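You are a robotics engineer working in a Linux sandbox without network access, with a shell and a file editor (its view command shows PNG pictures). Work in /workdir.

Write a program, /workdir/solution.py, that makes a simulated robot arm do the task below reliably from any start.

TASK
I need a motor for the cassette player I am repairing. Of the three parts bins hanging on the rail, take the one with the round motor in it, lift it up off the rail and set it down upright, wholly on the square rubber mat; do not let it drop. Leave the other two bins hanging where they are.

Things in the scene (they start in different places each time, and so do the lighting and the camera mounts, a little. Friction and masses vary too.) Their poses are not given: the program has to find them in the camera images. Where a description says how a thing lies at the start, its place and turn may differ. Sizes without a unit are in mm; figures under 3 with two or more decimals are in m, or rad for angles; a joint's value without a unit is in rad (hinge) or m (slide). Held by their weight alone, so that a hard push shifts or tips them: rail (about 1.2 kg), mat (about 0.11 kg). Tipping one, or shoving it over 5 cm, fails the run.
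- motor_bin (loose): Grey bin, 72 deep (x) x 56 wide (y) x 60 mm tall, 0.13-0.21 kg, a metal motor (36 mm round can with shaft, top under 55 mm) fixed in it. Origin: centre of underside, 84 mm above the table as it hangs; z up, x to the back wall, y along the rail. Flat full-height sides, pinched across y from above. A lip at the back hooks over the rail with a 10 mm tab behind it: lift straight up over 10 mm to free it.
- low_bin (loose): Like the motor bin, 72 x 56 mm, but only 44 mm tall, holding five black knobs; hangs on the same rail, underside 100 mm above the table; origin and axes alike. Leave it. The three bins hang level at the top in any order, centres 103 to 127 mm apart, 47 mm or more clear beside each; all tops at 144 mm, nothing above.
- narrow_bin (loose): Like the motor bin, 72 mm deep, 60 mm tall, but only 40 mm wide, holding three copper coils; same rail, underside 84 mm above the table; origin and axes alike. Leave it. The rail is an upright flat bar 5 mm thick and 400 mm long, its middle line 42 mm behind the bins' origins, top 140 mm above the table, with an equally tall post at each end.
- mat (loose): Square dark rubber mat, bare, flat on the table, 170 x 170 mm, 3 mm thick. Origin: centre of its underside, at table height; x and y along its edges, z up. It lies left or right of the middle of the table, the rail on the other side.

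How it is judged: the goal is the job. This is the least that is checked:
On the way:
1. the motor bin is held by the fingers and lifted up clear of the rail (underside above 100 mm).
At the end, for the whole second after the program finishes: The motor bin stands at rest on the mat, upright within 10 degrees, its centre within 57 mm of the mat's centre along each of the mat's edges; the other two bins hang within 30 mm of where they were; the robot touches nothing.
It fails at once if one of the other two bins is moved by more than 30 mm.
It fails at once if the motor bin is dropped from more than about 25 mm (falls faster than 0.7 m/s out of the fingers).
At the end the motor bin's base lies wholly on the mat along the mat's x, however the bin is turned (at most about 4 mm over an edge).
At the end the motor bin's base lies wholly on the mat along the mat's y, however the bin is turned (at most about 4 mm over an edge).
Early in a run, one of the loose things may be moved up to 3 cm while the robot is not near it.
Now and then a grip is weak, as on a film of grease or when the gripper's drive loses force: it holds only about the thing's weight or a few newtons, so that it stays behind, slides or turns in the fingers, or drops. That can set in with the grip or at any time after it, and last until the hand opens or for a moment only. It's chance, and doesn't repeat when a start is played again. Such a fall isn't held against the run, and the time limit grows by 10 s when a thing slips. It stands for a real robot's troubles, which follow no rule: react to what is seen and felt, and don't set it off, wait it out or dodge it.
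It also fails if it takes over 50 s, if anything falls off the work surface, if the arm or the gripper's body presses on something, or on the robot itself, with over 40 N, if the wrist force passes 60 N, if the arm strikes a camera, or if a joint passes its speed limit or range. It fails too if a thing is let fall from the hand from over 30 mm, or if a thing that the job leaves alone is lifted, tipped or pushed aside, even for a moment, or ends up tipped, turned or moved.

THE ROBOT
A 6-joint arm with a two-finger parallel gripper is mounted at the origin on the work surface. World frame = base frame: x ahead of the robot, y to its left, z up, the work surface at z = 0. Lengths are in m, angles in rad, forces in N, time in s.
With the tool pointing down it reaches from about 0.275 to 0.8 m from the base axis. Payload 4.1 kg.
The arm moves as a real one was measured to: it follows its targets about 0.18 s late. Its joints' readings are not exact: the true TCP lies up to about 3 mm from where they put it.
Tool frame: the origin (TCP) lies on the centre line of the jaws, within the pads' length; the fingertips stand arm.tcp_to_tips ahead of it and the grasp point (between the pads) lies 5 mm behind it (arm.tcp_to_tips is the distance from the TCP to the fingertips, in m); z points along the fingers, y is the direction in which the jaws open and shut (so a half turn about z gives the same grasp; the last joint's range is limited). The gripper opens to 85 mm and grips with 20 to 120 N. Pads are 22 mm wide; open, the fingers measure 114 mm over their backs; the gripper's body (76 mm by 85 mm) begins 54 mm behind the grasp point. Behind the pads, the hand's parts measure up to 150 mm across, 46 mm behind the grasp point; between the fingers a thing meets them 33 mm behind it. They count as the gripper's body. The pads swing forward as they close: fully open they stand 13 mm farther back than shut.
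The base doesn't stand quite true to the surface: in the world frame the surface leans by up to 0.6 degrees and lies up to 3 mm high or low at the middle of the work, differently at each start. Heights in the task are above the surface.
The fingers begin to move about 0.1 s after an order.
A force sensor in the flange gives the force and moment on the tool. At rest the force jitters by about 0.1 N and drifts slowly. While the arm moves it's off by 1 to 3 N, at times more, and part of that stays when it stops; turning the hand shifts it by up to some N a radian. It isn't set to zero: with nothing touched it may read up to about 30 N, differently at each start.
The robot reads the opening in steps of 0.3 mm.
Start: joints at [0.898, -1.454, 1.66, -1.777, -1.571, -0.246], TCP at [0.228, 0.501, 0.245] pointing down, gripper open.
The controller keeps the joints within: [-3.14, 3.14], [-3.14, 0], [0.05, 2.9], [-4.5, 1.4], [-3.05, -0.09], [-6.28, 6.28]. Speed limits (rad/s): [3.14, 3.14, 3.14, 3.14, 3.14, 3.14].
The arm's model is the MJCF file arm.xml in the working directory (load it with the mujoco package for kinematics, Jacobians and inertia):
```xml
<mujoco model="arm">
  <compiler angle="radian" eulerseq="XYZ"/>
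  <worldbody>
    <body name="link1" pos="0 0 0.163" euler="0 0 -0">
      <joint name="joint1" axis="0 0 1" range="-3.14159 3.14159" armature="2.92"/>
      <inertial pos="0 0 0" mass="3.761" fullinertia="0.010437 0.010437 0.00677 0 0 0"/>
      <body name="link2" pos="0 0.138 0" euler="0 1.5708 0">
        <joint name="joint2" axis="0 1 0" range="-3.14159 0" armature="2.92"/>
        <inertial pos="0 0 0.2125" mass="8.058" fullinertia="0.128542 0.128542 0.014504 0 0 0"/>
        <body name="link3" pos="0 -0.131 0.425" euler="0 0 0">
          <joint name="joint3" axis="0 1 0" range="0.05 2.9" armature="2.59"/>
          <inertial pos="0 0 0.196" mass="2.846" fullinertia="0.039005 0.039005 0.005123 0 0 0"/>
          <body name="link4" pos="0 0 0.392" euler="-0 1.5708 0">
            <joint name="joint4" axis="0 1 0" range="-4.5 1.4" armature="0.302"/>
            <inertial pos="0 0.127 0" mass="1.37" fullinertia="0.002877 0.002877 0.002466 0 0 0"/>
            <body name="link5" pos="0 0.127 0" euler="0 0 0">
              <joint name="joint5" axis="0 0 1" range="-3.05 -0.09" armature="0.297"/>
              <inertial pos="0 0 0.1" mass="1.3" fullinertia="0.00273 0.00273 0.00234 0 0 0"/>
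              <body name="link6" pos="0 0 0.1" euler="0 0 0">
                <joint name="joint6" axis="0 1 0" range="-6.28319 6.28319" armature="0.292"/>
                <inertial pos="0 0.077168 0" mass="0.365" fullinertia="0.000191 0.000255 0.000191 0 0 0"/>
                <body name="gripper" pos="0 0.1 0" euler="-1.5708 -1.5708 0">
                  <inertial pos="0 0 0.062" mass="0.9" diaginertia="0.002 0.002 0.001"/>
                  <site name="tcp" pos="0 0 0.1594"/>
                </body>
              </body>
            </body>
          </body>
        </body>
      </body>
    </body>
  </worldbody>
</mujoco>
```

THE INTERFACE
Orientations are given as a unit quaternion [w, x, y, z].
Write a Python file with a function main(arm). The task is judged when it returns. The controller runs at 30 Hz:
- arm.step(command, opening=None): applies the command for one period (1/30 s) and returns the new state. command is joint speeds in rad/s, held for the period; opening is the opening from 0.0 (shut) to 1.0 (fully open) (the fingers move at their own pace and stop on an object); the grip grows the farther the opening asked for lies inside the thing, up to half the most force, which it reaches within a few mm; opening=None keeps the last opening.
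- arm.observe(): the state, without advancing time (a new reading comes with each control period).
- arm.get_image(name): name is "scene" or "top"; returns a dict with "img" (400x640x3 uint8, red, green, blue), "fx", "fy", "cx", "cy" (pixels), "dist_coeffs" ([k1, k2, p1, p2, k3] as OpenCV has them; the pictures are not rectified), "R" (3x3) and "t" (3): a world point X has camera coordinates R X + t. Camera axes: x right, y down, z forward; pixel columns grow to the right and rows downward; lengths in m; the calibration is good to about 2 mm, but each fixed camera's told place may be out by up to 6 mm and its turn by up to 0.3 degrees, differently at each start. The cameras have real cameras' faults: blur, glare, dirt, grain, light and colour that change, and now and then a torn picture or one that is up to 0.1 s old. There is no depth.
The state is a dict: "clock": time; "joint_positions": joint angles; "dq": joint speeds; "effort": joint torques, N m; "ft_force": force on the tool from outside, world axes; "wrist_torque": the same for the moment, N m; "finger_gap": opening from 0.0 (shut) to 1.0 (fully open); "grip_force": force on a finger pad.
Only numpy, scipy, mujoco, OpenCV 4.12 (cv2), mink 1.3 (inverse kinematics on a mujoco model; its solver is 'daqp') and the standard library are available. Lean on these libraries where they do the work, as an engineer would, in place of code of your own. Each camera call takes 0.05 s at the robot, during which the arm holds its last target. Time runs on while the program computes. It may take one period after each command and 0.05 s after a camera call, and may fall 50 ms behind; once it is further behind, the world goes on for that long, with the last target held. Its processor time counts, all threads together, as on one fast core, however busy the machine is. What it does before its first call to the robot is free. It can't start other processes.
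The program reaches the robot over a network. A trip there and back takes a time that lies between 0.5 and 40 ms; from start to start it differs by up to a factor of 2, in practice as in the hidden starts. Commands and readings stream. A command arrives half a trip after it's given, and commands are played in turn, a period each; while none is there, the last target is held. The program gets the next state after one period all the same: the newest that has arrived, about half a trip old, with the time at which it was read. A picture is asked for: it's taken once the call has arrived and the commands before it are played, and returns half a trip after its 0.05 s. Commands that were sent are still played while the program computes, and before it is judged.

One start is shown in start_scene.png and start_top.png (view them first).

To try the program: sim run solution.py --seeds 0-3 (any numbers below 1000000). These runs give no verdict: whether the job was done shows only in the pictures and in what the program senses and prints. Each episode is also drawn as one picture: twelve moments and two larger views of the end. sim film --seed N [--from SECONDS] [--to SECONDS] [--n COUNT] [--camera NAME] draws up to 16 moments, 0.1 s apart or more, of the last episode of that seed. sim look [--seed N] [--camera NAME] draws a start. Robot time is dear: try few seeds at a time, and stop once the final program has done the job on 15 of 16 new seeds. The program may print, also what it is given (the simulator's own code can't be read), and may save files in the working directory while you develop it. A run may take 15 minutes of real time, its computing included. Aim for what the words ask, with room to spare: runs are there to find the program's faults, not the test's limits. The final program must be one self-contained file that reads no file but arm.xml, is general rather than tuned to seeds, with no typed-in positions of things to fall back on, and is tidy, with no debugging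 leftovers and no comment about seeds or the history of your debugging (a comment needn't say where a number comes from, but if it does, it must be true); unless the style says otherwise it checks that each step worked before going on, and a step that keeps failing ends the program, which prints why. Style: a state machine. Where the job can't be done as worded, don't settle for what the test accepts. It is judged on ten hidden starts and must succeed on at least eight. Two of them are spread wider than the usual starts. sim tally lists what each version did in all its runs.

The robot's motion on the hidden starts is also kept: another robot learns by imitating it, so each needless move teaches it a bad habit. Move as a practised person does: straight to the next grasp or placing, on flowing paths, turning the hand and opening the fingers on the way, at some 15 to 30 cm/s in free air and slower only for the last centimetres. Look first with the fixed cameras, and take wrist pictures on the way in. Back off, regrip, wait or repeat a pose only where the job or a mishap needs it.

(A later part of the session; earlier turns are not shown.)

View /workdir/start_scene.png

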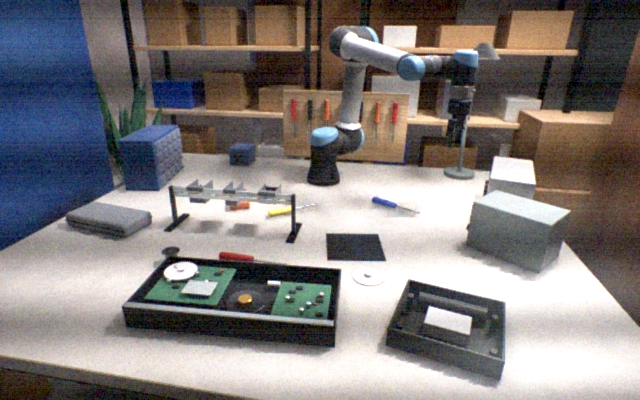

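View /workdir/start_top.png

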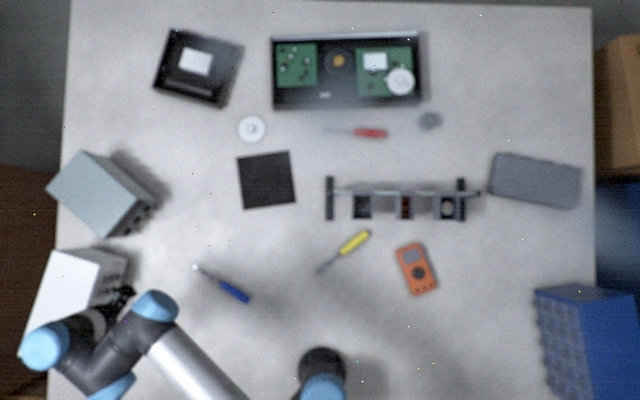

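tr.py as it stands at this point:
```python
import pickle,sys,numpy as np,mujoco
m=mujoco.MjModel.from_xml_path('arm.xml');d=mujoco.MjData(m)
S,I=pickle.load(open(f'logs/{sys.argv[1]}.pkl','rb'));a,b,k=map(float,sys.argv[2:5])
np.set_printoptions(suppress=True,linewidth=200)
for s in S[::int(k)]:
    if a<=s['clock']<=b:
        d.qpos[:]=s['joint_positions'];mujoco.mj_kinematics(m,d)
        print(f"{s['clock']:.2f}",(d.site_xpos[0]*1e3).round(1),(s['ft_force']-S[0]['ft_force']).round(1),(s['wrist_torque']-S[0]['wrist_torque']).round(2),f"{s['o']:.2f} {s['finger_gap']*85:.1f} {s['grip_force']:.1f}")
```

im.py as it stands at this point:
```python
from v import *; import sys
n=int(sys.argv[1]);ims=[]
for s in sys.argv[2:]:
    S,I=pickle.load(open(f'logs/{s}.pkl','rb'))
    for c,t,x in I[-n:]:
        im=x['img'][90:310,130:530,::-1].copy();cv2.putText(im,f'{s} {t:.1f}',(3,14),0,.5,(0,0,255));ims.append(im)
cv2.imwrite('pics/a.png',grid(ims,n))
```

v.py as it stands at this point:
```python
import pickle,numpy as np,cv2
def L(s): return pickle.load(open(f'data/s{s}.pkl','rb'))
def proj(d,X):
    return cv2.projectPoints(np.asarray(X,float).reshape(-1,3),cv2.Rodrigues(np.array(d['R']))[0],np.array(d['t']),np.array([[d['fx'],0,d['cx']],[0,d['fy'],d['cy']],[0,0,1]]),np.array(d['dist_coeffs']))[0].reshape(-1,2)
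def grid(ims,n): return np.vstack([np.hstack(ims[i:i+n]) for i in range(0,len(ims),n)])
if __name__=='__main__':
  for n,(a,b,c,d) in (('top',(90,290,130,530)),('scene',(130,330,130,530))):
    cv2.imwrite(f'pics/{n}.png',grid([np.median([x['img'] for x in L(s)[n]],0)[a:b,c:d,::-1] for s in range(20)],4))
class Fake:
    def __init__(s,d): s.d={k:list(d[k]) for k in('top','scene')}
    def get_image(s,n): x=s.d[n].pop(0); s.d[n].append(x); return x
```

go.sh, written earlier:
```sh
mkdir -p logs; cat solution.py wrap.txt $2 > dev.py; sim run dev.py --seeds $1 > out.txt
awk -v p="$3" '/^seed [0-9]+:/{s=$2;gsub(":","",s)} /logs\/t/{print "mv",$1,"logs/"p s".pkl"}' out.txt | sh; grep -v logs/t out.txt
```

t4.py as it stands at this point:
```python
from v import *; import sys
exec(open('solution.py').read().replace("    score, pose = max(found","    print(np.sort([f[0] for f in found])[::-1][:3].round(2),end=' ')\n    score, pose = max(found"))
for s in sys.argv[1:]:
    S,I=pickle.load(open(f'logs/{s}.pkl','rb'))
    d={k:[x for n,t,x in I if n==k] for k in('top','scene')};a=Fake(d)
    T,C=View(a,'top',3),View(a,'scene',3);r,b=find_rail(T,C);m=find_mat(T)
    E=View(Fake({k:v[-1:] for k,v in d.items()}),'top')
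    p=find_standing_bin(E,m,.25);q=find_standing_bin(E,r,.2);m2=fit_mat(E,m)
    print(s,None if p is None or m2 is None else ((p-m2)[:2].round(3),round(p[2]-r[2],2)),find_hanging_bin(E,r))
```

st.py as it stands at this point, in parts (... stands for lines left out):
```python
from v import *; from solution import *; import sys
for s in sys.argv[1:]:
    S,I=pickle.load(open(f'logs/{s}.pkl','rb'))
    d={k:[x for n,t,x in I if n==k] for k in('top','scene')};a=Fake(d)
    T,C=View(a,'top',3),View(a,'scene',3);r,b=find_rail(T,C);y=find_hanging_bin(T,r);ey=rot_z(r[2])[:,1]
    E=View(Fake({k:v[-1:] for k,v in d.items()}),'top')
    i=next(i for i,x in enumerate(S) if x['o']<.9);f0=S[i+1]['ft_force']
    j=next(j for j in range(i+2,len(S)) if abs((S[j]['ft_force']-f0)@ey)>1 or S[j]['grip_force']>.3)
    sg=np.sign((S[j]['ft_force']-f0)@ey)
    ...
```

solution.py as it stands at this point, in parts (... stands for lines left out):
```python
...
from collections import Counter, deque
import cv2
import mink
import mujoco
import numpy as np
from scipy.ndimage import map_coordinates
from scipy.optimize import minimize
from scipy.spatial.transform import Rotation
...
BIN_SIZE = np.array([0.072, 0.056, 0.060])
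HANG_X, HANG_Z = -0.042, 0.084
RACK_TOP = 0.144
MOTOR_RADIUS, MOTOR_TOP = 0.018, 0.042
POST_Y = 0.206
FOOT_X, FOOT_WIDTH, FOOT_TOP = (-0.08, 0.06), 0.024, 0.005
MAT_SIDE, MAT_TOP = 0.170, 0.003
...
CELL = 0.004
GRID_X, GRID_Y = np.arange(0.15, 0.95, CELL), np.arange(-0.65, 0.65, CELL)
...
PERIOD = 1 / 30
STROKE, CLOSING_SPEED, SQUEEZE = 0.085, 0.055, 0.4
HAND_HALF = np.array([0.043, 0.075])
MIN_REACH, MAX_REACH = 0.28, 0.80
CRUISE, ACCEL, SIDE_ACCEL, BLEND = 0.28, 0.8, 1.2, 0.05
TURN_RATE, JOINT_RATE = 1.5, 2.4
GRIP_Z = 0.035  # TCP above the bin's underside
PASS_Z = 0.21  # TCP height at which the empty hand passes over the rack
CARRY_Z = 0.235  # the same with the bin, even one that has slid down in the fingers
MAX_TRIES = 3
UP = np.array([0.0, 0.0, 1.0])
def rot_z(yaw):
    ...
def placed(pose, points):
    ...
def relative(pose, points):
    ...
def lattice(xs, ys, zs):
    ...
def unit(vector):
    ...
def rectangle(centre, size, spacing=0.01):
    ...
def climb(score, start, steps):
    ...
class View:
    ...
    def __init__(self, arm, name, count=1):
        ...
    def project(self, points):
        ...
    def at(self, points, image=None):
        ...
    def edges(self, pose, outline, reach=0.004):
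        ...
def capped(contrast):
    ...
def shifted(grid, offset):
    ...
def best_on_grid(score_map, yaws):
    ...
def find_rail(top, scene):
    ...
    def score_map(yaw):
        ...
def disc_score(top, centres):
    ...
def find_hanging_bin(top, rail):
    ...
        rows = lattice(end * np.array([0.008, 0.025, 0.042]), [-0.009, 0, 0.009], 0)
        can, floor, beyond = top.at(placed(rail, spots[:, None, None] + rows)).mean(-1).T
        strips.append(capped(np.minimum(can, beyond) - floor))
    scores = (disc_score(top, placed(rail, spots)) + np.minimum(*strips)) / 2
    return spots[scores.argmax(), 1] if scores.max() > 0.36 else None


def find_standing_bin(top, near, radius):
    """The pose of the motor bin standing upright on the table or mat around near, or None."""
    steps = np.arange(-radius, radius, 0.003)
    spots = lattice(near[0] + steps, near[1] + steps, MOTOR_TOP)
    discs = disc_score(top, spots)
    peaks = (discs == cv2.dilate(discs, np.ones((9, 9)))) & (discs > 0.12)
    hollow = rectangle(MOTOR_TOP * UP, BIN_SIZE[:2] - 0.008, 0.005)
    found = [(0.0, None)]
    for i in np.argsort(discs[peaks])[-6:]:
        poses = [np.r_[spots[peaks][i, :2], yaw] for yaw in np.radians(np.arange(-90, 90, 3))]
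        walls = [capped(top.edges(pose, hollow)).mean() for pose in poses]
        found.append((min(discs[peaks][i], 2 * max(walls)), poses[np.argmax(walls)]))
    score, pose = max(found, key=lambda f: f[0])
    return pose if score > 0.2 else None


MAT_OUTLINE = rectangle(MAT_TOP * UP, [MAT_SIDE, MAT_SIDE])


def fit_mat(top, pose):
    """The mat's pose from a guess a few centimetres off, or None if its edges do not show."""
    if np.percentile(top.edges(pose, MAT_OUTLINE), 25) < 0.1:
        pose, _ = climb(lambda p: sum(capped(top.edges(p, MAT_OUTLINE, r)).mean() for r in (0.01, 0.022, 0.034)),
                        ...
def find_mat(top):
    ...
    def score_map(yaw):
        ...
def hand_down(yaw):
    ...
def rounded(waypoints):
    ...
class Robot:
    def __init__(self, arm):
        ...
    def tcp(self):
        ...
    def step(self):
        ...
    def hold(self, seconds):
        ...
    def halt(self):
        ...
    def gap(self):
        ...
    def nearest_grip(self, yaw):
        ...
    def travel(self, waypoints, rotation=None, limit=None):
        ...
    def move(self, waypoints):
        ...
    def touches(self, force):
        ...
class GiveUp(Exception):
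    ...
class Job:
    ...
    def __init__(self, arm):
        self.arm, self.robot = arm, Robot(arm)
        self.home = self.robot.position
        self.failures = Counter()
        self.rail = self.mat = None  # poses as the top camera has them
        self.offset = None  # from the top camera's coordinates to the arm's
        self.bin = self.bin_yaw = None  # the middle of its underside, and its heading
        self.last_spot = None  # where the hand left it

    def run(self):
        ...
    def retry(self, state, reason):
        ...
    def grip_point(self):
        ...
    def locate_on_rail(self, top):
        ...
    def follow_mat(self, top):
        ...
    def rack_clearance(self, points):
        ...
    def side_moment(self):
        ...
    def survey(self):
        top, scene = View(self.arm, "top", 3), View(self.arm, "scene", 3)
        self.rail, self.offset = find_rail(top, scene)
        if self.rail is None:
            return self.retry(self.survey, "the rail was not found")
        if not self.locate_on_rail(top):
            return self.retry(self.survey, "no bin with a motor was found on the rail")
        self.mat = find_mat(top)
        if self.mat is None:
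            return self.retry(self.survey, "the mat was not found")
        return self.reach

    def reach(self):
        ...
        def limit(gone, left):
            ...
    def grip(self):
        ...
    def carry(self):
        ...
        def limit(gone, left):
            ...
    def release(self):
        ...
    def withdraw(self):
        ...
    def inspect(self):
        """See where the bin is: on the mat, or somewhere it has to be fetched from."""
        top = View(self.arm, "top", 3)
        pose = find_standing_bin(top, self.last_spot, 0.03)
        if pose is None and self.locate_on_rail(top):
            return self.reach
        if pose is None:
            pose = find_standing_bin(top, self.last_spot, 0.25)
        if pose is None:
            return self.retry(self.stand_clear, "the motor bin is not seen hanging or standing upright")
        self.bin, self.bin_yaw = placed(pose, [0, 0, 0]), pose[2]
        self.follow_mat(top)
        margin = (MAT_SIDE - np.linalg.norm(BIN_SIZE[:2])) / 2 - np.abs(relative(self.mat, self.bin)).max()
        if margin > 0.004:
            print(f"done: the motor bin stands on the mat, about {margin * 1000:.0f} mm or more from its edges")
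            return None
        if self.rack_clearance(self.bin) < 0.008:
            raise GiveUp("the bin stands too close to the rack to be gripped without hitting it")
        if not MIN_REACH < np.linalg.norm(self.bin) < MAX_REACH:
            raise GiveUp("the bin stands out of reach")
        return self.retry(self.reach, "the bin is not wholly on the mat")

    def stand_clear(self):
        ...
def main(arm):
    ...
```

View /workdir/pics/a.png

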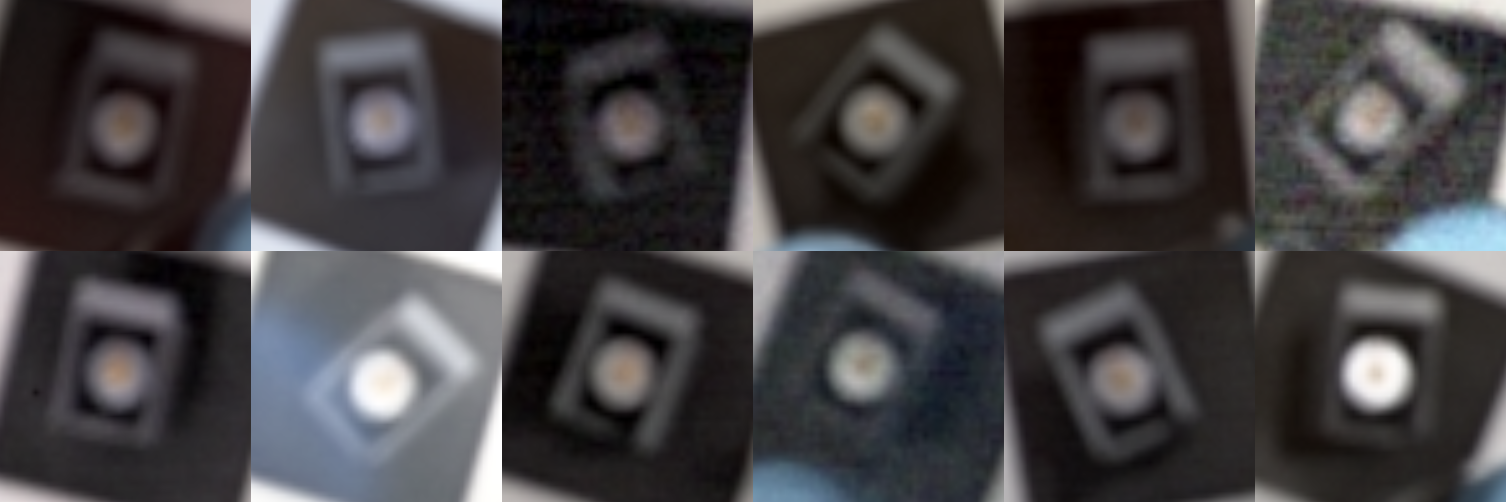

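```bash
cd /workdir; python - <<'E'
s=open('solution.py').read()
a=s.index('def find_standing_bin'); b=s.index('MAT_OUTLINE =')
s=s[:a]+'''def find_standing_bin(top, before, near, radius):
    """The pose of the motor bin standing upright around near, where the view before had none; or None."""
    steps = np.arange(-radius, radius, 0.003)
    spots = lattice(near[0] + steps, near[1] + steps, MOTOR_TOP).reshape(-1, 3)
    spots = spots[np.argsort(disc_score(top, spots))[-200:]]
    scores = disc_score(top, spots) - np.maximum(disc_score(before, spots), 0)
    if scores.max() < 0.3:
        return None
    hollow = rectangle(MOTOR_TOP * UP, BIN_SIZE[:2] - 0.01, 0.005)
    poses = [np.r_[spots[scores.argmax(), :2], yaw] for yaw in np.radians(np.arange(-90, 90, 2))]
    return max(poses, key=lambda pose: capped(top.edges(pose, hollow)).mean())


'''+s[b:]
s=s.replace("find_standing_bin(top, self.last","find_standing_bin(top, self.first_view, self.last").replace("        self.rail, self.offset = find_rail","        self.first_view = top\n        self.rail, self.offset = find_rail").replace("        self.failures = Counter()\n","        self.failures = Counter()\n        self.first_view = None\n")
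open('solution.py','w').write(s)
t=open('t4.py').read().split('\n')
t[1]='''exec(open('solution.py').read().replace("    if scores.max() < 0.3:","    print(scores.max().round(2),scores[np.linalg.norm(spots-spots[scores.argmax()],axis=1)>.02].max().round(2),end=' ')\\n    if scores.max() < 0.3:"))'''
open('t4.py','w').write('\n'.join(t).replace("(E,m,.25);q=find_standing_bin(E,r,.2)","(E,T,m,.35)"))
E
python t4.py $(seq 4 15)
sed -i 's/grep -v logs\/t out.txt/grep -v -e logs\/t -e drawn -e printed out.txt | sed "s,peaks.*: {,,"/' go.sh
sh go.sh 9-13 "" n; python st.py n9 n10 n11 n12 n13; python tr.py n9 3.4 5 1
```

```bash
cd /workdir; cat > drop.txt <<'E'
_T={}
def tamper(S,o):
    if not S: return o
    if 't' not in _T and S[-1]['grip_force']>40:
        _T['t']=len(S)+10+int(abs(S[0]['ft_force'][0])*1e5)%65; print('DROP after',(_T['t']-len(S))/30)
    if 't' in _T and _T['t']<=len(S)<_T['t']+7: return .70
    return o
E
sh go.sh 30-37 drop.txt d; python im.py 1 d30 d31 d32 d33 d34 d35 d36 d37; python -c "
import cv2,numpy as np;a=cv2.imread('pics/a.png');cv2.imwrite('pics/a.png',cv2.resize(np.hstack([a[:880],a[880:]]),None,fx=2,fy=2))"
```

View /workdir/pics/a.png

```text
0.74 0.31 4 (array([-0.002,  0.001]), np.float64(-0.04)) None
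0.66 0.3 5 (array([ 0.002, -0.005]), np.float64(0.01)) None
0.73 0.48 6 (array([-0.001, -0.003]), np.float64(-0.02)) None
0.77 0.53 7 (array([0.004, 0.002]), np.float64(0.04)) None
0.66 0.49 8 (array([ 0.001, -0.005]), np.float64(0.04)) None
0.68 0.43 9 (array([0.005, 0.005]), np.float64(-0.0)) None
0.7 0.45 10 (array([0.   , 0.006]), np.float64(-0.03)) None
0.61 0.16 11 (array([-0.005, -0.004]), np.float64(0.05)) None
0.76 0.28 12 (array([0.002, 0.003]), np.float64(-0.02)) None
0.76 0.5 13 (array([0.008, 0.009]), np.float64(-0.0)) None
0.66 0.3 14 (array([-0.002,  0.003]), np.float64(-0.02)) None
0.89 0.39 15 (array([0.002, 0.001]), np.float64(-0.05)) None
seed 9: ran (11.39 s, 0.29 s of it while the program computed)
  'wrist_N': 11.59, 'joint_speed': 0.56}
    done: the motor bin stands on the mat, about 36 mm or more from its edges
seed 10: ran (14.43 s, 0.25 s of it while the program computed)
  'wrist_N': 16.61, 'joint_speed': 0.31}
    done: the motor bin stands on the mat, about 38 mm or more from its edges
seed 11: ran (11.34 s, 0.2 s of it while the program computed)
  'wrist_N': 20.38, 'joint_speed': 0.5}
    done: the motor bin stands on the mat, about 36 mm or more from its edges
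seed 12: ran (11.76 s, 0.25 s of it while the program computed)
  'wrist_N': 15.85, 'joint_speed': 0.23}
    done: the motor bin stands on the mat, about 37 mm or more from its edges
seed 13: ran (12.97 s, 0.17 s of it while the program computed)
  'wrist_N': 5.06, 'joint_speed': 0.47}
    done: the motor bin stands on the mat, about 35 mm or more from its edges
5 run
n9 yaw -0.73 y 0.07 bias 0.5 err -7.7 sideF 4.2 others moved (0.3,1.4) (0.3,1.1) | (-4.2,0.7) | (0.7,1.0) | (-0.1,-0.0)
n10 yaw -0.18 y -0.43 bias 1.0 err -5.0 sideF 3.8 others moved (1.2,0.3) (4.2,0.1) | (1.0,-1.2) | (0.4,-1.4) | (-0.1,-0.1)
n11 yaw -0.81 y 0.09 bias -1.2 err 5.9 sideF 4.9 others moved (-0.4,0.9) (-0.7,0.4) | (1.9,0.5) | (0.3,0.9) | (-0.4,-0.3)
n12 yaw -0.37 y 0.00 bias -2.0 err -1.5 sideF 4.6 others moved (-0.2,1.1) (-0.2,1.1) | (-0.4,0.8) | (0.5,0.9) | (0.0,0.0)
n13 yaw -0.52 y -0.20 bias 0.5 err -6.8 sideF 3.6 others moved (-0.6,0.2) (-0.9,0.9) | (0.1,0.3) | (0.4,0.8) | (-0.1,-0.1)
3.40 [427.2  69.6 131.3] [-0.8  2.1  0.1] [ 0.1   0.19 -0.18] 1.00 85.1 0.0
3.43 [427.2  69.6 129.1] [-1.3  2.3 -0.5] [ 0.1   0.19 -0.19] 1.00 85.1 0.0
3.47 [427.2  69.6 127. ] [-1.5  2.5 -1.2] [ 0.11  0.19 -0.18] 1.00 85.1 0.0
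3.50 [427.1  69.6 125.1] [-1.1  2.7 -0.1] [ 0.11  0.19 -0.17] 1.00 85.1 0.0
3.53 [427.1  69.6 123.5] [-0.9  2.7 -0.2] [ 0.07  0.19 -0.18] 1.00 85.1 0.0
3.57 [427.1  69.6 122.2] [-0.8  2.7 -0.6] [ 0.1   0.19 -0.18] 1.00 85.1 0.0
3.60 [427.1  69.6 121.3] [-1.   3.   0.1] [ 0.08  0.19 -0.17] 0.98 85.1 0.0
3.63 [427.1  69.6 120.6] [-0.9  2.9  0.2] [ 0.09  0.19 -0.17] 0.96 85.1 0.0
3.67 [427.1  69.6 120.1] [-1.2  2.7 -0.1] [ 0.07  0.19 -0.19] 0.94 85.1 0.0
3.70 [427.1  69.6 119.8] [-1.2  2.5 -0.1] [ 0.1   0.19 -0.2 ] 0.91 83.5 0.0
3.73 [427.1  69.6 119.5] [-0.9  2.2 -0.3] [ 0.08  0.19 -0.18] 0.89 81.7 0.0
3.77 [427.1  69.6 119.4] [-1.   2.5 -0.1] [ 0.1   0.19 -0.18] 0.87 79.8 0.0
3.80 [427.1  69.6 119.3] [-0.9  2.6 -0.4] [ 0.09  0.2  -0.19] 0.85 78.0 0.0
3.83 [427.1  69.6 119.2] [-0.8  2.4 -0.4] [ 0.1   0.19 -0.17] 0.83 76.2 0.0
3.87 [427.1  69.6 119.1] [-0.9  2.4 -0.2] [ 0.1   0.2  -0.16] 0.81 74.3 0.0
3.90 [427.1  69.6 119.1] [-0.9  2.6 -0.6] [ 0.1   0.2  -0.19] 0.78 72.5 0.0
3.93 [427.1  69.6 119.1] [-2.4  1.4  1.4] [-0.25  0.69 -0.19] 0.76 70.7 1.0
3.97 [427.   69.4 119.1] [-3.6 -0.9  3.2] [-0.79  1.   -0.14] 0.74 69.1 1.8
4.00 [427.   69.3 119.1] [-1.   1.7  1.6] [-0.27  0.4  -0.15] 0.72 67.3 0.8
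4.03 [426.5  68.7 119.1] [-1.3  2.1  1.2] [-0.2   0.3  -0.19] 0.70 65.2 0.5
4.07 [425.6  67.9 119. ] [-0.8  3.4 -0.4] [ 0.09  0.2  -0.18] 0.68 63.3 0.0
4.10 [424.8  67.  119. ] [-1.   2.6 -0.9] [ 0.08  0.2  -0.17] 0.65 61.5 0.0
4.13 [424.2  66.2 119. ] [-0.8  2.6 -0.8] [ 0.07  0.23 -0.17] 0.63 59.7 0.0
4.17 [423.6  65.6 119. ] [-1.2  2.6 -0.4] [ 0.07  0.22 -0.18] 0.61 57.9 0.0
4.20 [423.2  65.2 119. ] [-1.4  2.7 -0.6] [ 0.11  0.18 -0.19] 0.59 56.0 0.3
4.23 [423.1  65.  119.2] [-0.5  6.9  5.7] [ 0.92  0.11 -0.06] 0.57 55.2 62.4
4.27 [423.   64.9 119.3] [0.7 5.3 2.6] [ 0.74 -0.17 -0.05] 0.40 55.2 62.6
4.36 [422.7  64.5 119.3] [0.6 6.  2.6] [ 0.79 -0.2  -0.05] 0.40 55.2 62.6
4.39 [422.7  64.5 119.3] [0.7 5.7 2.5] [ 0.73 -0.22 -0.07] 0.40 55.2 62.6
4.42 [422.6  64.4 119.3] [0.8 4.5 0.4] [ 0.38 -0.24 -0.12] 0.40 55.2 63.0
4.46 [422.4  64.3 119.5] [ 0.9  2.2 -2.8] [-0.12 -0.26 -0.14] 0.40 55.0 63.6
4.49 [422.3  64.2 119.9] [ 0.6  1.7 -3.1] [-0.2  -0.15 -0.17] 0.40 55.0 63.6
4.53 [422.2  64.1 120.9] [ 0.4  1.6 -2.9] [-0.21 -0.14 -0.15] 0.40 55.0 63.6
4.56 [422.2  64.1 122.2] [ 0.2  1.9 -2.4] [-0.14 -0.06 -0.15] 0.40 55.0 63.6
4.59 [422.1  64.1 124. ] [-0.4  2.2 -2.4] [-0.05  0.03 -0.17] 0.40 55.0 63.6
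4.62 [422.1  64.1 126. ] [-0.5  2.2 -2.8] [ 0.01  0.1  -0.17] 0.40 55.0 63.6
4.66 [422.1  64.1 128.3] [-0.9  2.4 -2.8] [ 0.07  0.18 -0.15] 0.40 55.0 63.6
4.69 [422.1  64.1 131. ] [-1.   2.1 -2.7] [ 0.16  0.24 -0.18] 0.40 55.0 63.5
4.72 [422.1  64.2 134.2] [-0.7  2.5 -2.6] [ 0.15  0.3  -0.19] 0.40 55.0 63.5
4.76 [422.1  64.2 137.8] [-1.   2.1 -3. ] [ 0.2   0.33 -0.17] 0.40 55.0 63.8
4.79 [422.1  64.2 142.1] [-1.4  3.1 -2.6] [ 0.22  0.34 -0.19] 0.40 55.0 63.8
4.83 [422.1  64.2 147.1] [-1.1  2.9 -3.3] [ 0.28  0.39 -0.18] 0.40 55.0 63.9
4.86 [422.1  64.2 152.8] [-2.   3.2 -3.7] [ 0.32  0.48 -0.18] 0.40 55.0 63.9
4.89 [422.3  64.1 159.3] [-1.   3.8 -2.4] [ 0.1   0.22 -0.18] 0.40 55.0 63.8
4.92 [422.5  64.1 166.6] [-1.8  3.  -2.6] [ 0.13  0.21 -0.18] 0.40 55.0 63.8
4.96 [422.8  63.8 174.3] [-2.   3.3 -2.3] [ 0.14  0.24 -0.19] 0.40 55.0 63.8
4.99 [423.4  63.4 182.3] [-1.5  2.8 -2.1] [ 0.17  0.27 -0.17] 0.40 55.0 63.8
```

```text
seed 30: ran (16.78 s, 0.23 s of it while the program computed)
  'wrist_N': 22.79, 'joint_speed': 0.24}
    DROP after 1.5
    the bin slipped out of the fingers; next: withdraw
    the bin is not wholly on the mat; next: reach
    done: the motor bin stands on the mat, about 38 mm or more from its edges
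seed 31: ran (14.38 s, 0.48 s of it while the program computed)
  'wrist_N': 6.79, 'joint_speed': 0.24}
    DROP after 2.2666666666666666
    the bin slipped out of the fingers; next: withdraw
    the motor bin is not seen hanging or standing upright; next: stand_clear
    the motor bin is not seen hanging or standing upright; next: stand_clear
    stopped: the motor bin is not seen hanging or standing upright (3 times)
seed 32: stopped at 7.67 s: the force at the wrist passed 60 N (7.67 s, 0.21 s of it while the program computed)
  'wrist_N': 71.07, 'joint_speed': 0.22}
    DROP after 2.3666666666666667
seed 33: ran (10.4 s, 0.19 s of it while the program computed)
  'wrist_N': 7.27, 'joint_speed': 0.24}
    DROP after 2.3666666666666667
    done: the motor bin stands on the mat, about 33 mm or more from its edges
seed 34: ran (10.66 s, 0.54 s of it while the program computed)
  'wrist_N': 7.09, 'joint_speed': 0.32}
    DROP after 1.2
    the bin slipped out of the fingers; next: withdraw
    the motor bin is not seen hanging or standing upright; next: stand_clear
    the motor bin is not seen hanging or standing upright; next: stand_clear
    stopped: the motor bin is not seen hanging or standing upright (3 times)
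seed 35: ran (12.59 s, 0.52 s of it while the program computed)
  'wrist_N': 3.88, 'joint_speed': 0.33}
    DROP after 1.8333333333333333
    the bin slipped out of the fingers; next: withdraw
    the motor bin is not seen hanging or standing upright; next: stand_clear
    the motor bin is not seen hanging or standing upright; next: stand_clear
    stopped: the motor bin is not seen hanging or standing upright (3 times)
seed 36: ran (12.77 s, 0.52 s of it while the program computed)
  'wrist_N': 5.07, 'joint_speed': 0.21}
    DROP after 1.5333333333333334
    the bin slipped out of the fingers; next: withdraw
    the motor bin is not seen hanging or standing upright; next: stand_clear
    the motor bin is not seen hanging or standing upright; next: stand_clear
    stopped: the motor bin is not seen hanging or standing upright (3 times)
seed 37: ran (13.05 s, 0.51 s of it while the program computed)
  'wrist_N': 8.33, 'joint_speed': 0.49}
    DROP after 0.7
    the bin slipped out of the fingers; next: withdraw
    the motor bin is not seen hanging or standing upright; next: stand_clear
    the motor bin is not seen hanging or standing upright; next: stand_clear
    stopped: the motor bin is not seen hanging or standing upright (3 times)
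8 run
```

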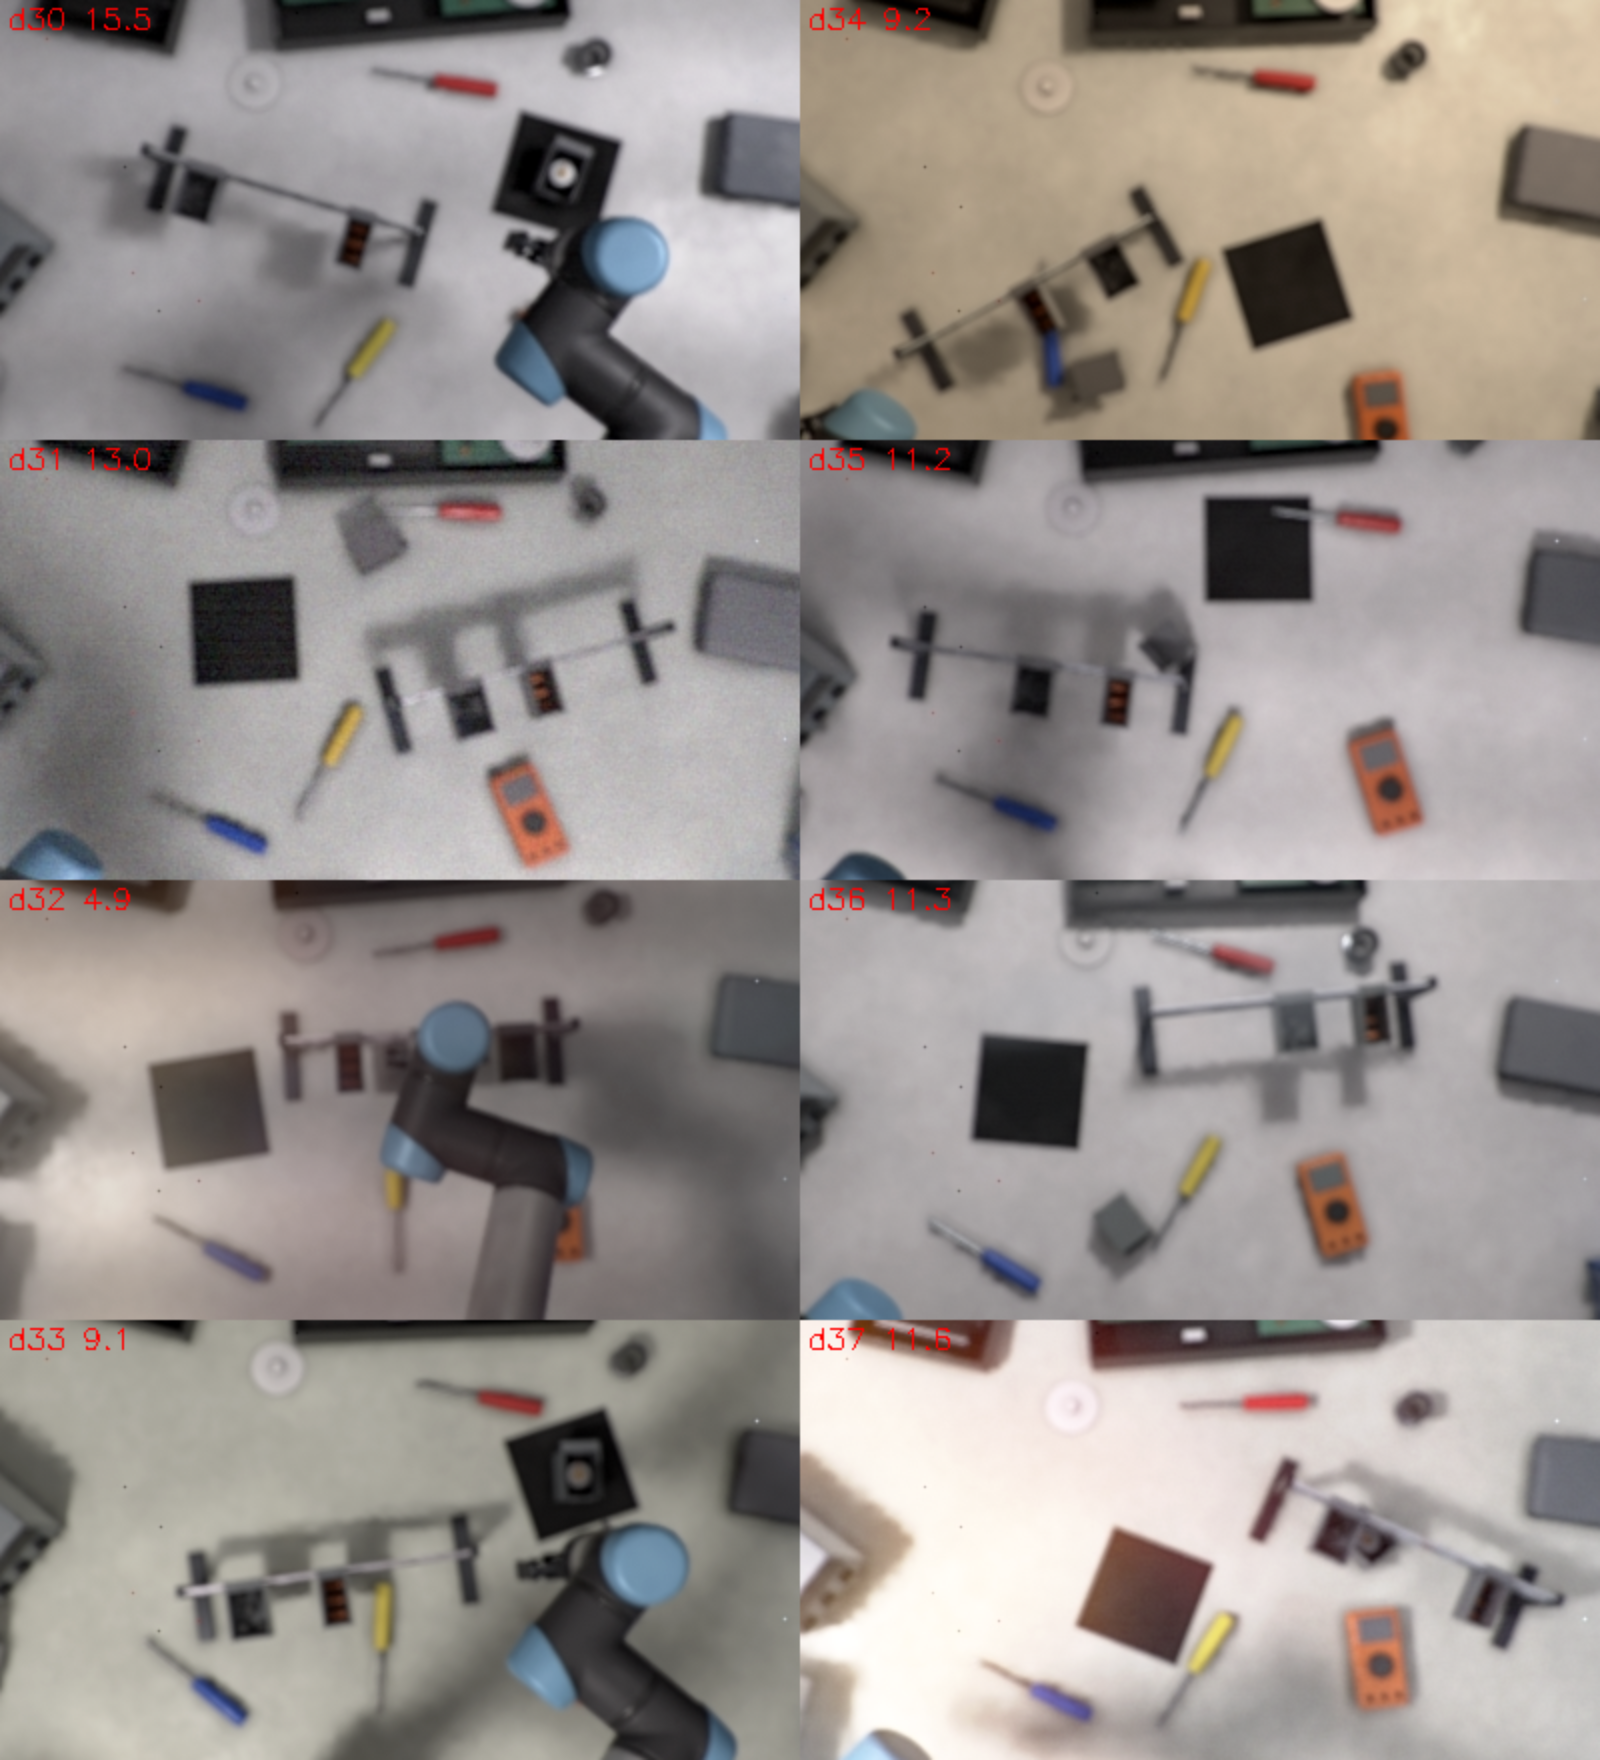

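```bash
cd /workdir; python tr.py d32 7.1 7.8 1; sh go.sh 40-55 "" n | paste -s | sed 's/seed/\nseed/g; s/of it while the program computed//g; s/the motor bin stands on the mat, about//g'
cat > gf.py <<'E'
import pickle,sys,numpy as np,mujoco
m=mujoco.MjModel.from_xml_path('arm.xml');d=mujoco.MjData(m)
for n in sys.argv[1:]:
    S,I=pickle.load(open(f'logs/{n}.pkl','rb'));H=[s for s in S if s['o']==.4][3:]
    d.qpos[:]=H[-1]['joint_positions'];mujoco.mj_kinematics(m,d)
    print(n,'min grip %.0f, touchdown z %.1f'%(min(s['grip_force'] for s in H),d.site_xpos[0,2]*1e3))
E
python gf.py $(seq -f n%g 40 55)
```

```text
7.11 [497.2 281.2 190.5] [-1.4  0.6 -1.1] [-0.17 -0.01  0.13] 0.40 55.2 63.7
7.14 [497.  282.5 182.1] [-1.   0.9 -2.2] [-0.18  0.    0.13] 0.40 55.2 63.7
7.17 [496.9 283.4 173.4] [-1.1  1.  -1.3] [-0.21 -0.01  0.17] 0.40 55.2 63.7
7.21 [496.8 284.  164.6] [-1.   1.1 -1.3] [-0.22 -0.01  0.15] 0.40 55.2 63.7
7.24 [496.8 284.5 155.5] [-0.9  0.4 -1.8] [-0.24 -0.02  0.13] 0.40 55.2 63.7
7.28 [496.8 284.8 146.4] [-1.5  1.1 -1.7] [-0.27 -0.04  0.14] 0.70 55.2 63.7
7.31 [496.7 285.  137.3] [-0.6  0.2 -1.6] [-0.25 -0.03  0.13] 0.70 55.2 63.7
7.34 [496.7 285.1 128.2] [-1.6  0.7 -1.5] [-0.25 -0.02  0.16] 0.70 55.2 63.7
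7.38 [496.6 285.2 119.5] [-1.7  1.1  0.2] [-0.29 -0.02  0.16] 0.70 57.6 0.0
7.41 [496.6 285.3 111.2] [-1.7 -0.   0.1] [-0.26 -0.03  0.13] 0.70 59.4 0.0
7.44 [496.5 285.3 103.6] [-2.2  0.2 -0.4] [-0.27 -0.03  0.16] 0.70 59.4 0.0
7.47 [496.4 285.3  96.5] [-2.2  0.8 -0.7] [-0.28 -0.03  0.16] 0.70 59.4 0.0
7.51 [496.4 285.4  90.3] [-0.2 -0.6  0.1] [-0.34 -0.19  0.15] 0.40 59.4 0.0
7.54 [496.3 285.3  84.7] [-1.9  0.4 -1. ] [-0.24  0.02  0.15] 0.40 59.4 0.0
7.58 [496.2 285.2  80. ] [-1.5  0.5 -2. ] [-0.23  0.03  0.15] 0.40 59.4 0.0
7.61 [496.2 285.2  76. ] [-0.8  0.2 -1.4] [-0.31 -0.06  0.13] 0.40 57.1 0.1
7.64 [496.3 285.1  73.1] [-34.4 -21.   82.7] [-5.53  8.51 -0.28] 0.40 53.1 57.3

seed 40: ran (11.82 s, 0.19 s )	  'wrist_N': 15.92, 'joint_speed': 0.26}	    done:  38 mm or more from its edges	
seed 41: ran (10.68 s, 0.22 s )	  'wrist_N': 16.65, 'joint_speed': 0.27}	    done:  39 mm or more from its edges	
seed 42: ran (12.32 s, 0.2 s )	  'wrist_N': 16.26, 'joint_speed': 0.52}	    done:  35 mm or more from its edges	
seed 43: ran (11.64 s, 0.18 s )	  'wrist_N': 17.43, 'joint_speed': 0.22}	    done:  37 mm or more from its edges	
seed 44: ran (11.34 s, 0.2 s )	  'wrist_N': 12.02, 'joint_speed': 0.36}	    done:  35 mm or more from its edges	
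seed 45: ran (11.67 s, 0.14 s )	  'wrist_N': 21.87, 'joint_speed': 0.24}	    done:  37 mm or more from its edges	
seed 46: ran (11.11 s, 0.21 s )	  'wrist_N': 23.6, 'joint_speed': 0.23}	    done:  38 mm or more from its edges	
seed 47: ran (11.7 s, 0.2 s )	  'wrist_N': 12.96, 'joint_speed': 0.23}	    done:  22 mm or more from its edges	
seed 48: ran (11.12 s, 0.22 s )	  'wrist_N': 15.67, 'joint_speed': 0.62}	    done:  36 mm or more from its edges	
seed 49: ran (11.92 s, 0.17 s )	  'wrist_N': 18.52, 'joint_speed': 0.21}	    done:  37 mm or more from its edges	
seed 50: ran (11.49 s, 0.22 s )	  'wrist_N': 18.49, 'joint_speed': 0.23}	    done:  35 mm or more from its edges	
seed 51: ran (12.91 s, 0.18 s )	  'wrist_N': 10.91, 'joint_speed': 0.44}	    done:  36 mm or more from its edges	
seed 52: ran (11.77 s, 0.13 s )	  'wrist_N': 15.11, 'joint_speed': 0.21}	    done:  39 mm or more from its edges	
seed 53: ran (11.92 s, 0.16 s )	  'wrist_N': 18.89, 'joint_speed': 0.23}	    done:  37 mm or more from its edges	
seed 54: ran (12.31 s, 0.23 s )	  'wrist_N': 11.95, 'joint_speed': 0.27}	    done:  35 mm or more from its edges	
seed 55: ran (13.35 s, 0.26 s )	  'wrist_N': 19.04, 'joint_speed': 0.26}	    done:  36 mm or more from its edges	16 run
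n40 min grip 63, touchdown z 41.5
n41 min grip 17, touchdown z 50.7
n42 min grip 63, touchdown z 41.6
n43 min grip 62, touchdown z 40.7
n44 min grip 62, touchdown z 44.4
n45 min grip 62, touchdown z 39.5
n46 min grip 63, touchdown z 41.5
n47 min grip 63, touchdown z 41.2
n48 min grip 63, touchdown z 41.4
n49 min grip 63, touchdown z 37.4
n50 min grip 63, touchdown z 37.0
n51 min grip 63, touchdown z 37.3
n52 min grip 63, touchdown z 38.3
n53 min grip 63, touchdown z 40.8
n54 min grip 63, touchdown z 41.2
n55 min grip 13, touchdown z 45.7
```

```bash
cd /workdir; cat > fin.py <<'E'
from v import *; import sys
ims=[]
for s in sys.argv[1:]:
    S,I=pickle.load(open(f'logs/{s}.pkl','rb'));im=I[-1][2]['img'][80:300,120:520,::-1].copy();cv2.putText(im,s,(3,14),0,.5,(0,0,255));ims.append(im)
cv2.imwrite('pics/a.png',grid(ims,4))
E
python fin.py $(seq -f n%g 40 55); python st.py $(seq -f n%g 40 55); python - <<'E'
from v import *; from solution import *
for s in range(40,56):
    S,I=pickle.load(open(f'logs/n{s}.pkl','rb'));m=None;o=[]
    for n,t,x in [i for i in I if i[0]=='top'][2:-2]:
        T=View(Fake(dict(top=[x],scene=[])),'top')
        if m is None: m=find_mat(T)
        else:
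            k=fit_mat(T,m);o.append(f'{t:.1f}:{None if k is None else ((k-m)[:2]*1e3).round()}')
    print(s,*o)
E
python tr.py n41 3.3 8.2 4
```

View /workdir/pics/a.png

```text
n40 yaw -0.32 y 0.23 bias 4.7 err 0.4 sideF 2.1 others moved (-0.4,-1.2) (0.0,0.1) | (0.1,-0.0) | (0.0,0.0) | (0.0,0.0)
n41 yaw -0.05 y 0.20 bias 0.2 err -1.3 sideF 2.6 others moved (0.2,0.9) (0.8,1.2) | (-0.7,1.0) | (0.4,0.9) | (-0.1,-0.0)
n42 yaw -0.50 y -0.18 bias 0.2 err 2.2 sideF 3.7 others moved (0.0,0.0) (-0.2,-0.1) | (0.1,-0.1) | (-0.1,0.2) | (0.0,0.0)
n43 yaw 0.06 y 0.01 bias -0.2 err -2.2 sideF 4.2 others moved (2.9,0.4) (2.1,0.5) | (2.2,-2.2) | (1.2,-0.2) | (0.8,0.0)
n44 yaw -0.41 y 0.36 bias -1.1 err 2.2 sideF 5.8 others moved (0.4,0.3) (1.2,-1.2) | (0.2,0.7) | (0.4,1.3) | (0.0,0.0)
n45 yaw 0.26 y 0.28 bias 1.7 err 2.2 sideF 4.2 others moved (-2.1,0.1) (-2.3,-0.9) | (0.8,-0.5) | (-0.7,-1.3) | (0.6,-0.5)
n46 yaw 0.59 y 0.20 bias 1.5 err 0.4 sideF 3.3 others moved (-2.5,-1.2) (0.3,-0.1) | (0.2,0.1) | (0.1,-0.2) | (0.1,-0.2)
n47 yaw 0.08 y 0.19 bias -5.7 err -0.4 sideF 2.7 others moved (-0.2,-0.1) (0.5,-0.1) | (-0.1,-0.0) | (0.0,0.1) | (0.0,0.0)
n48 yaw -0.53 y 0.27 bias 0.8 err 0.1 sideF 3.3 others moved (-0.1,0.1) (-0.4,-0.4) | (-0.1,0.3) | (-0.1,-0.1) | (-0.2,-0.1)
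n49 yaw 0.08 y -0.03 bias 1.0 err -0.4 sideF 2.9 others moved (-0.2,0.0) (-0.1,0.0) | (-0.1,-0.1) | (-0.1,-0.0) | (0.0,0.0)
n50 yaw 0.19 y 0.26 bias 3.4 err -2.2 sideF 4.3 others moved (-0.7,2.6) (-0.9,3.5) | (-0.6,1.6) | (0.2,1.7) | (-0.1,-0.0)
n51 yaw -0.59 y -0.17 bias -1.8 err -0.4 sideF 2.5 others moved (3.6,-1.1) (2.0,0.6) | (-0.5,-0.0) | (-0.9,1.8) | (-0.1,-0.0)
n52 yaw -0.35 y 0.10 bias 4.4 err -0.4 sideF 3.1 others moved (-0.6,0.0) (0.3,-0.1) | (0.1,0.2) | (-0.0,-0.2) | (0.0,0.0)
n53 yaw 0.26 y 0.09 bias 3.9 err 0.0 sideF 0.9 others moved (0.2,0.2) (-0.2,0.1) | (0.1,-0.2) | (0.1,-0.1) | (-0.2,0.0)
n54 yaw -0.16 y -0.10 bias 2.8 err 0.4 sideF 2.7 others moved (-0.3,-0.2) (-0.1,-0.3) | (0.1,-0.1) | (0.7,1.3) | (0.4,0.2)
n55 yaw -0.32 y -0.34 bias -4.1 err 5.0 sideF 3.0 others moved (2.4,-0.2) (1.9,0.6) | (-0.3,-1.6) | (0.5,0.1) | (0.2,-0.3)
40 2.0:[-0.  0.] 4.2:[ 1. 22.] 10.4:[ 1. 22.]
41 1.9:[0. 0.] 4.1:[14. -5.] 9.3:None
42 2.9:[0. 0.] 5.1:[ 10. -20.] 10.9:[  9. -19.]
43 2.5:[0. 0.] 4.6:[-0. 26.] 10.2:[-1. 26.]
44 1.7:[0. 0.] 3.9:[-7. 22.] 9.9:[-8. 22.]
45 1.7:[0. 0.] 3.9:[-18. -18.] 10.2:[-18. -18.]
46 1.7:[-0. -0.] 3.9:[-10.  16.] 9.7:[-10.  16.]
47 1.8:[0. 0.] 4.0:[ 0. -0.] 10.3:[17. 12.]
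48 1.7:[ 0. -0.] 3.9:[ -5. -15.] 9.7:[ -5. -16.]
49 2.6:[ 4. 22.] 4.8:[ 4. 22.] 10.5:[ 4. 22.]
50 1.6:[ 0. -0.] 3.8:[21.  8.] 10.1:[20.  8.]
51 3.1:[29.  5.] 5.3:[29.  5.] 11.5:[28.  5.]
52 2.0:[-0.  0.] 4.2:[17. -7.] 10.4:[18. -7.]
53 2.3:[0. 0.] 4.5:[  5. -22.] 10.5:[  6. -23.]
54 2.7:[21. 16.] 4.9:[21. 15.] 10.8:[18. 16.]
55 3.5:[-11.  16.] 5.7:[-11.  15.] 11.9:[-10.  16.]
3.31 [522.9 195.9 124.4] [ 0.2 -0.1 -0.3] [ 0.12 -0.07  0.08] 1.00 85.1 0.0
3.44 [522.9 195.9 120.3] [ 0.2  0.4 -0.1] [ 0.11 -0.08  0.07] 0.94 85.1 0.0
3.58 [522.9 195.9 119.3] [0.3 0.  0.1] [ 0.12 -0.07  0.07] 0.85 78.0 0.0
3.71 [522.9 195.9 119.1] [0.1 0.5 0.3] [ 0.12 -0.08  0.06] 0.76 70.7 0.0
3.84 [523.  195.9 119. ] [0.3 0.9 0.3] [ 0.12 -0.07  0.06] 0.68 63.3 0.0
3.98 [523.1 195.6 119.1] [ 0.3 -2.5  2.2] [-0.62 -0.12  0.09] 0.59 56.3 1.1
4.17 [523.1 195.8 119.3] [-0.6 -1.6  4.3] [-0.49  0.11  0.13] 0.40 55.2 62.3
4.31 [522.9 195.8 120.8] [ 2.4 -0.8 -2.8] [ 0.08 -0.53  0.1 ] 0.40 55.2 63.7
4.44 [522.8 195.9 128.2] [ 0.3  0.2 -3.4] [ 0.1  -0.1   0.09] 0.40 55.2 63.6
4.58 [522.7 195.9 142. ] [-0.7  0.1 -3.8] [0.13 0.19 0.08] 0.40 55.2 63.7
4.71 [523.  195.9 166.5] [ 0.8 -0.4 -3.1] [ 0.14 -0.05  0.07] 0.40 55.2 63.7
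4.84 [525.2 192.5 197.7] [ 0.8  1.7 -2.2] [ 0.22 -0.04  0.08] 0.40 55.2 63.6
4.97 [531.8 178.7 221.1] [-0.1  1.3 -0.8] [0.27 0.02 0.07] 0.40 55.2 63.6
5.11 [544.1 152.8 231.4] [-0.1 -0.1 -2.1] [ 0.17 -0.03  0.09] 0.40 55.2 63.6
5.24 [559.2 121.1 234.1] [-0.5  0.8 -1.7] [ 0.13 -0.03  0.08] 0.40 55.2 63.7
5.38 [575.   87.8 234.7] [-0.3  0.5 -1.4] [ 0.14 -0.05  0.06] 0.40 55.2 64.0
5.51 [591.   54.2 234.9] [-3.9  0.5 -5.3] [0.09 0.54 0.07] 0.40 55.0 72.2
5.64 [607.   20.6 234.2] [-0.1  0.4 -0.8] [ 0.1  -0.05  0.08] 0.40 55.0 70.5
5.78 [622.8 -12.6 228.8] [ 0.3  0.4 -1.5] [ 0.1  -0.07  0.06] 0.40 55.0 70.5
5.91 [637.7 -44.  216.4] [ 0.4 -0.3 -1.3] [ 0.07 -0.08  0.08] 0.40 55.0 70.5
6.04 [651.7 -73.5 198.8] [ 1.4  0.6 -2.1] [ 0.1  -0.06  0.07] 0.40 55.0 70.5
6.17 [ 665.3 -102.3  179.4] [-0.3  0.7 -1.7] [ 0.09 -0.06  0.06] 0.40 55.0 70.5
6.31 [ 678.3 -129.6  157.8] [-0.3 -0.3 -1.4] [ 0.   -0.1   0.06] 0.40 55.0 70.5
6.44 [ 687.7 -149.9  129.3] [ 0.6 -0.5 -1.7] [-0.06 -0.14  0.08] 0.40 55.0 70.5
6.58 [ 691.7 -159.    98.8] [ 0.1  1.  -2.7] [ 0.05 -0.08  0.07] 0.40 55.0 70.5
6.71 [ 692.7 -161.3   77.2] [ 0.3 -0.3 -3.1] [ 0.07 -0.07  0.08] 0.40 55.0 70.5
6.84 [ 692.9 -161.8   66.3] [ 0.4 -0.1 -2.5] [ 0.1  -0.08  0.09] 0.40 55.0 70.5
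6.97 [ 693.  -162.    60.9] [ 0.5  0.3 -1.8] [ 0.1  -0.06  0.08] 0.40 55.0 70.5
7.11 [ 693.  -162.    57.1] [ 0.   0.5 -1.6] [ 0.13 -0.05  0.07] 0.40 55.0 70.5
7.24 [ 693. -162.   54.] [ 0.3  0.6 -1.9] [ 0.13 -0.06  0.08] 0.40 55.0 70.5
7.38 [ 693.  -162.    51.1] [-0.4  0.7 -0. ] [0.11 0.04 0.07] 0.40 55.0 70.8
7.51 [ 693.4 -162.2   50.5] [-6.1  2.1 13.4] [0.53 1.34 0.07] 1.00 55.0 72.9
7.64 [ 693.1 -162.    50.3] [ 0.2  0.  -0.3] [ 0.09 -0.1   0.07] 1.00 71.2 0.0
7.78 [ 693.1 -162.    50.7] [ 0.8  0.4 -0.2] [ 0.09 -0.1   0.06] 1.00 84.8 0.0
7.91 [ 692.9 -162.    54.1] [ 0.7  0.4 -1.4] [ 0.1  -0.08  0.07] 1.00 85.1 0.0
8.04 [ 692.9 -162.    68. ] [ 0.6  0.7 -1.1] [ 0.1  -0.08  0.07] 1.00 85.1 0.0
8.18 [ 693.2 -162.1   94.7] [ 0.1  1.  -0.5] [ 0.12 -0.1   0.08] 1.00 85.1 0.0
```

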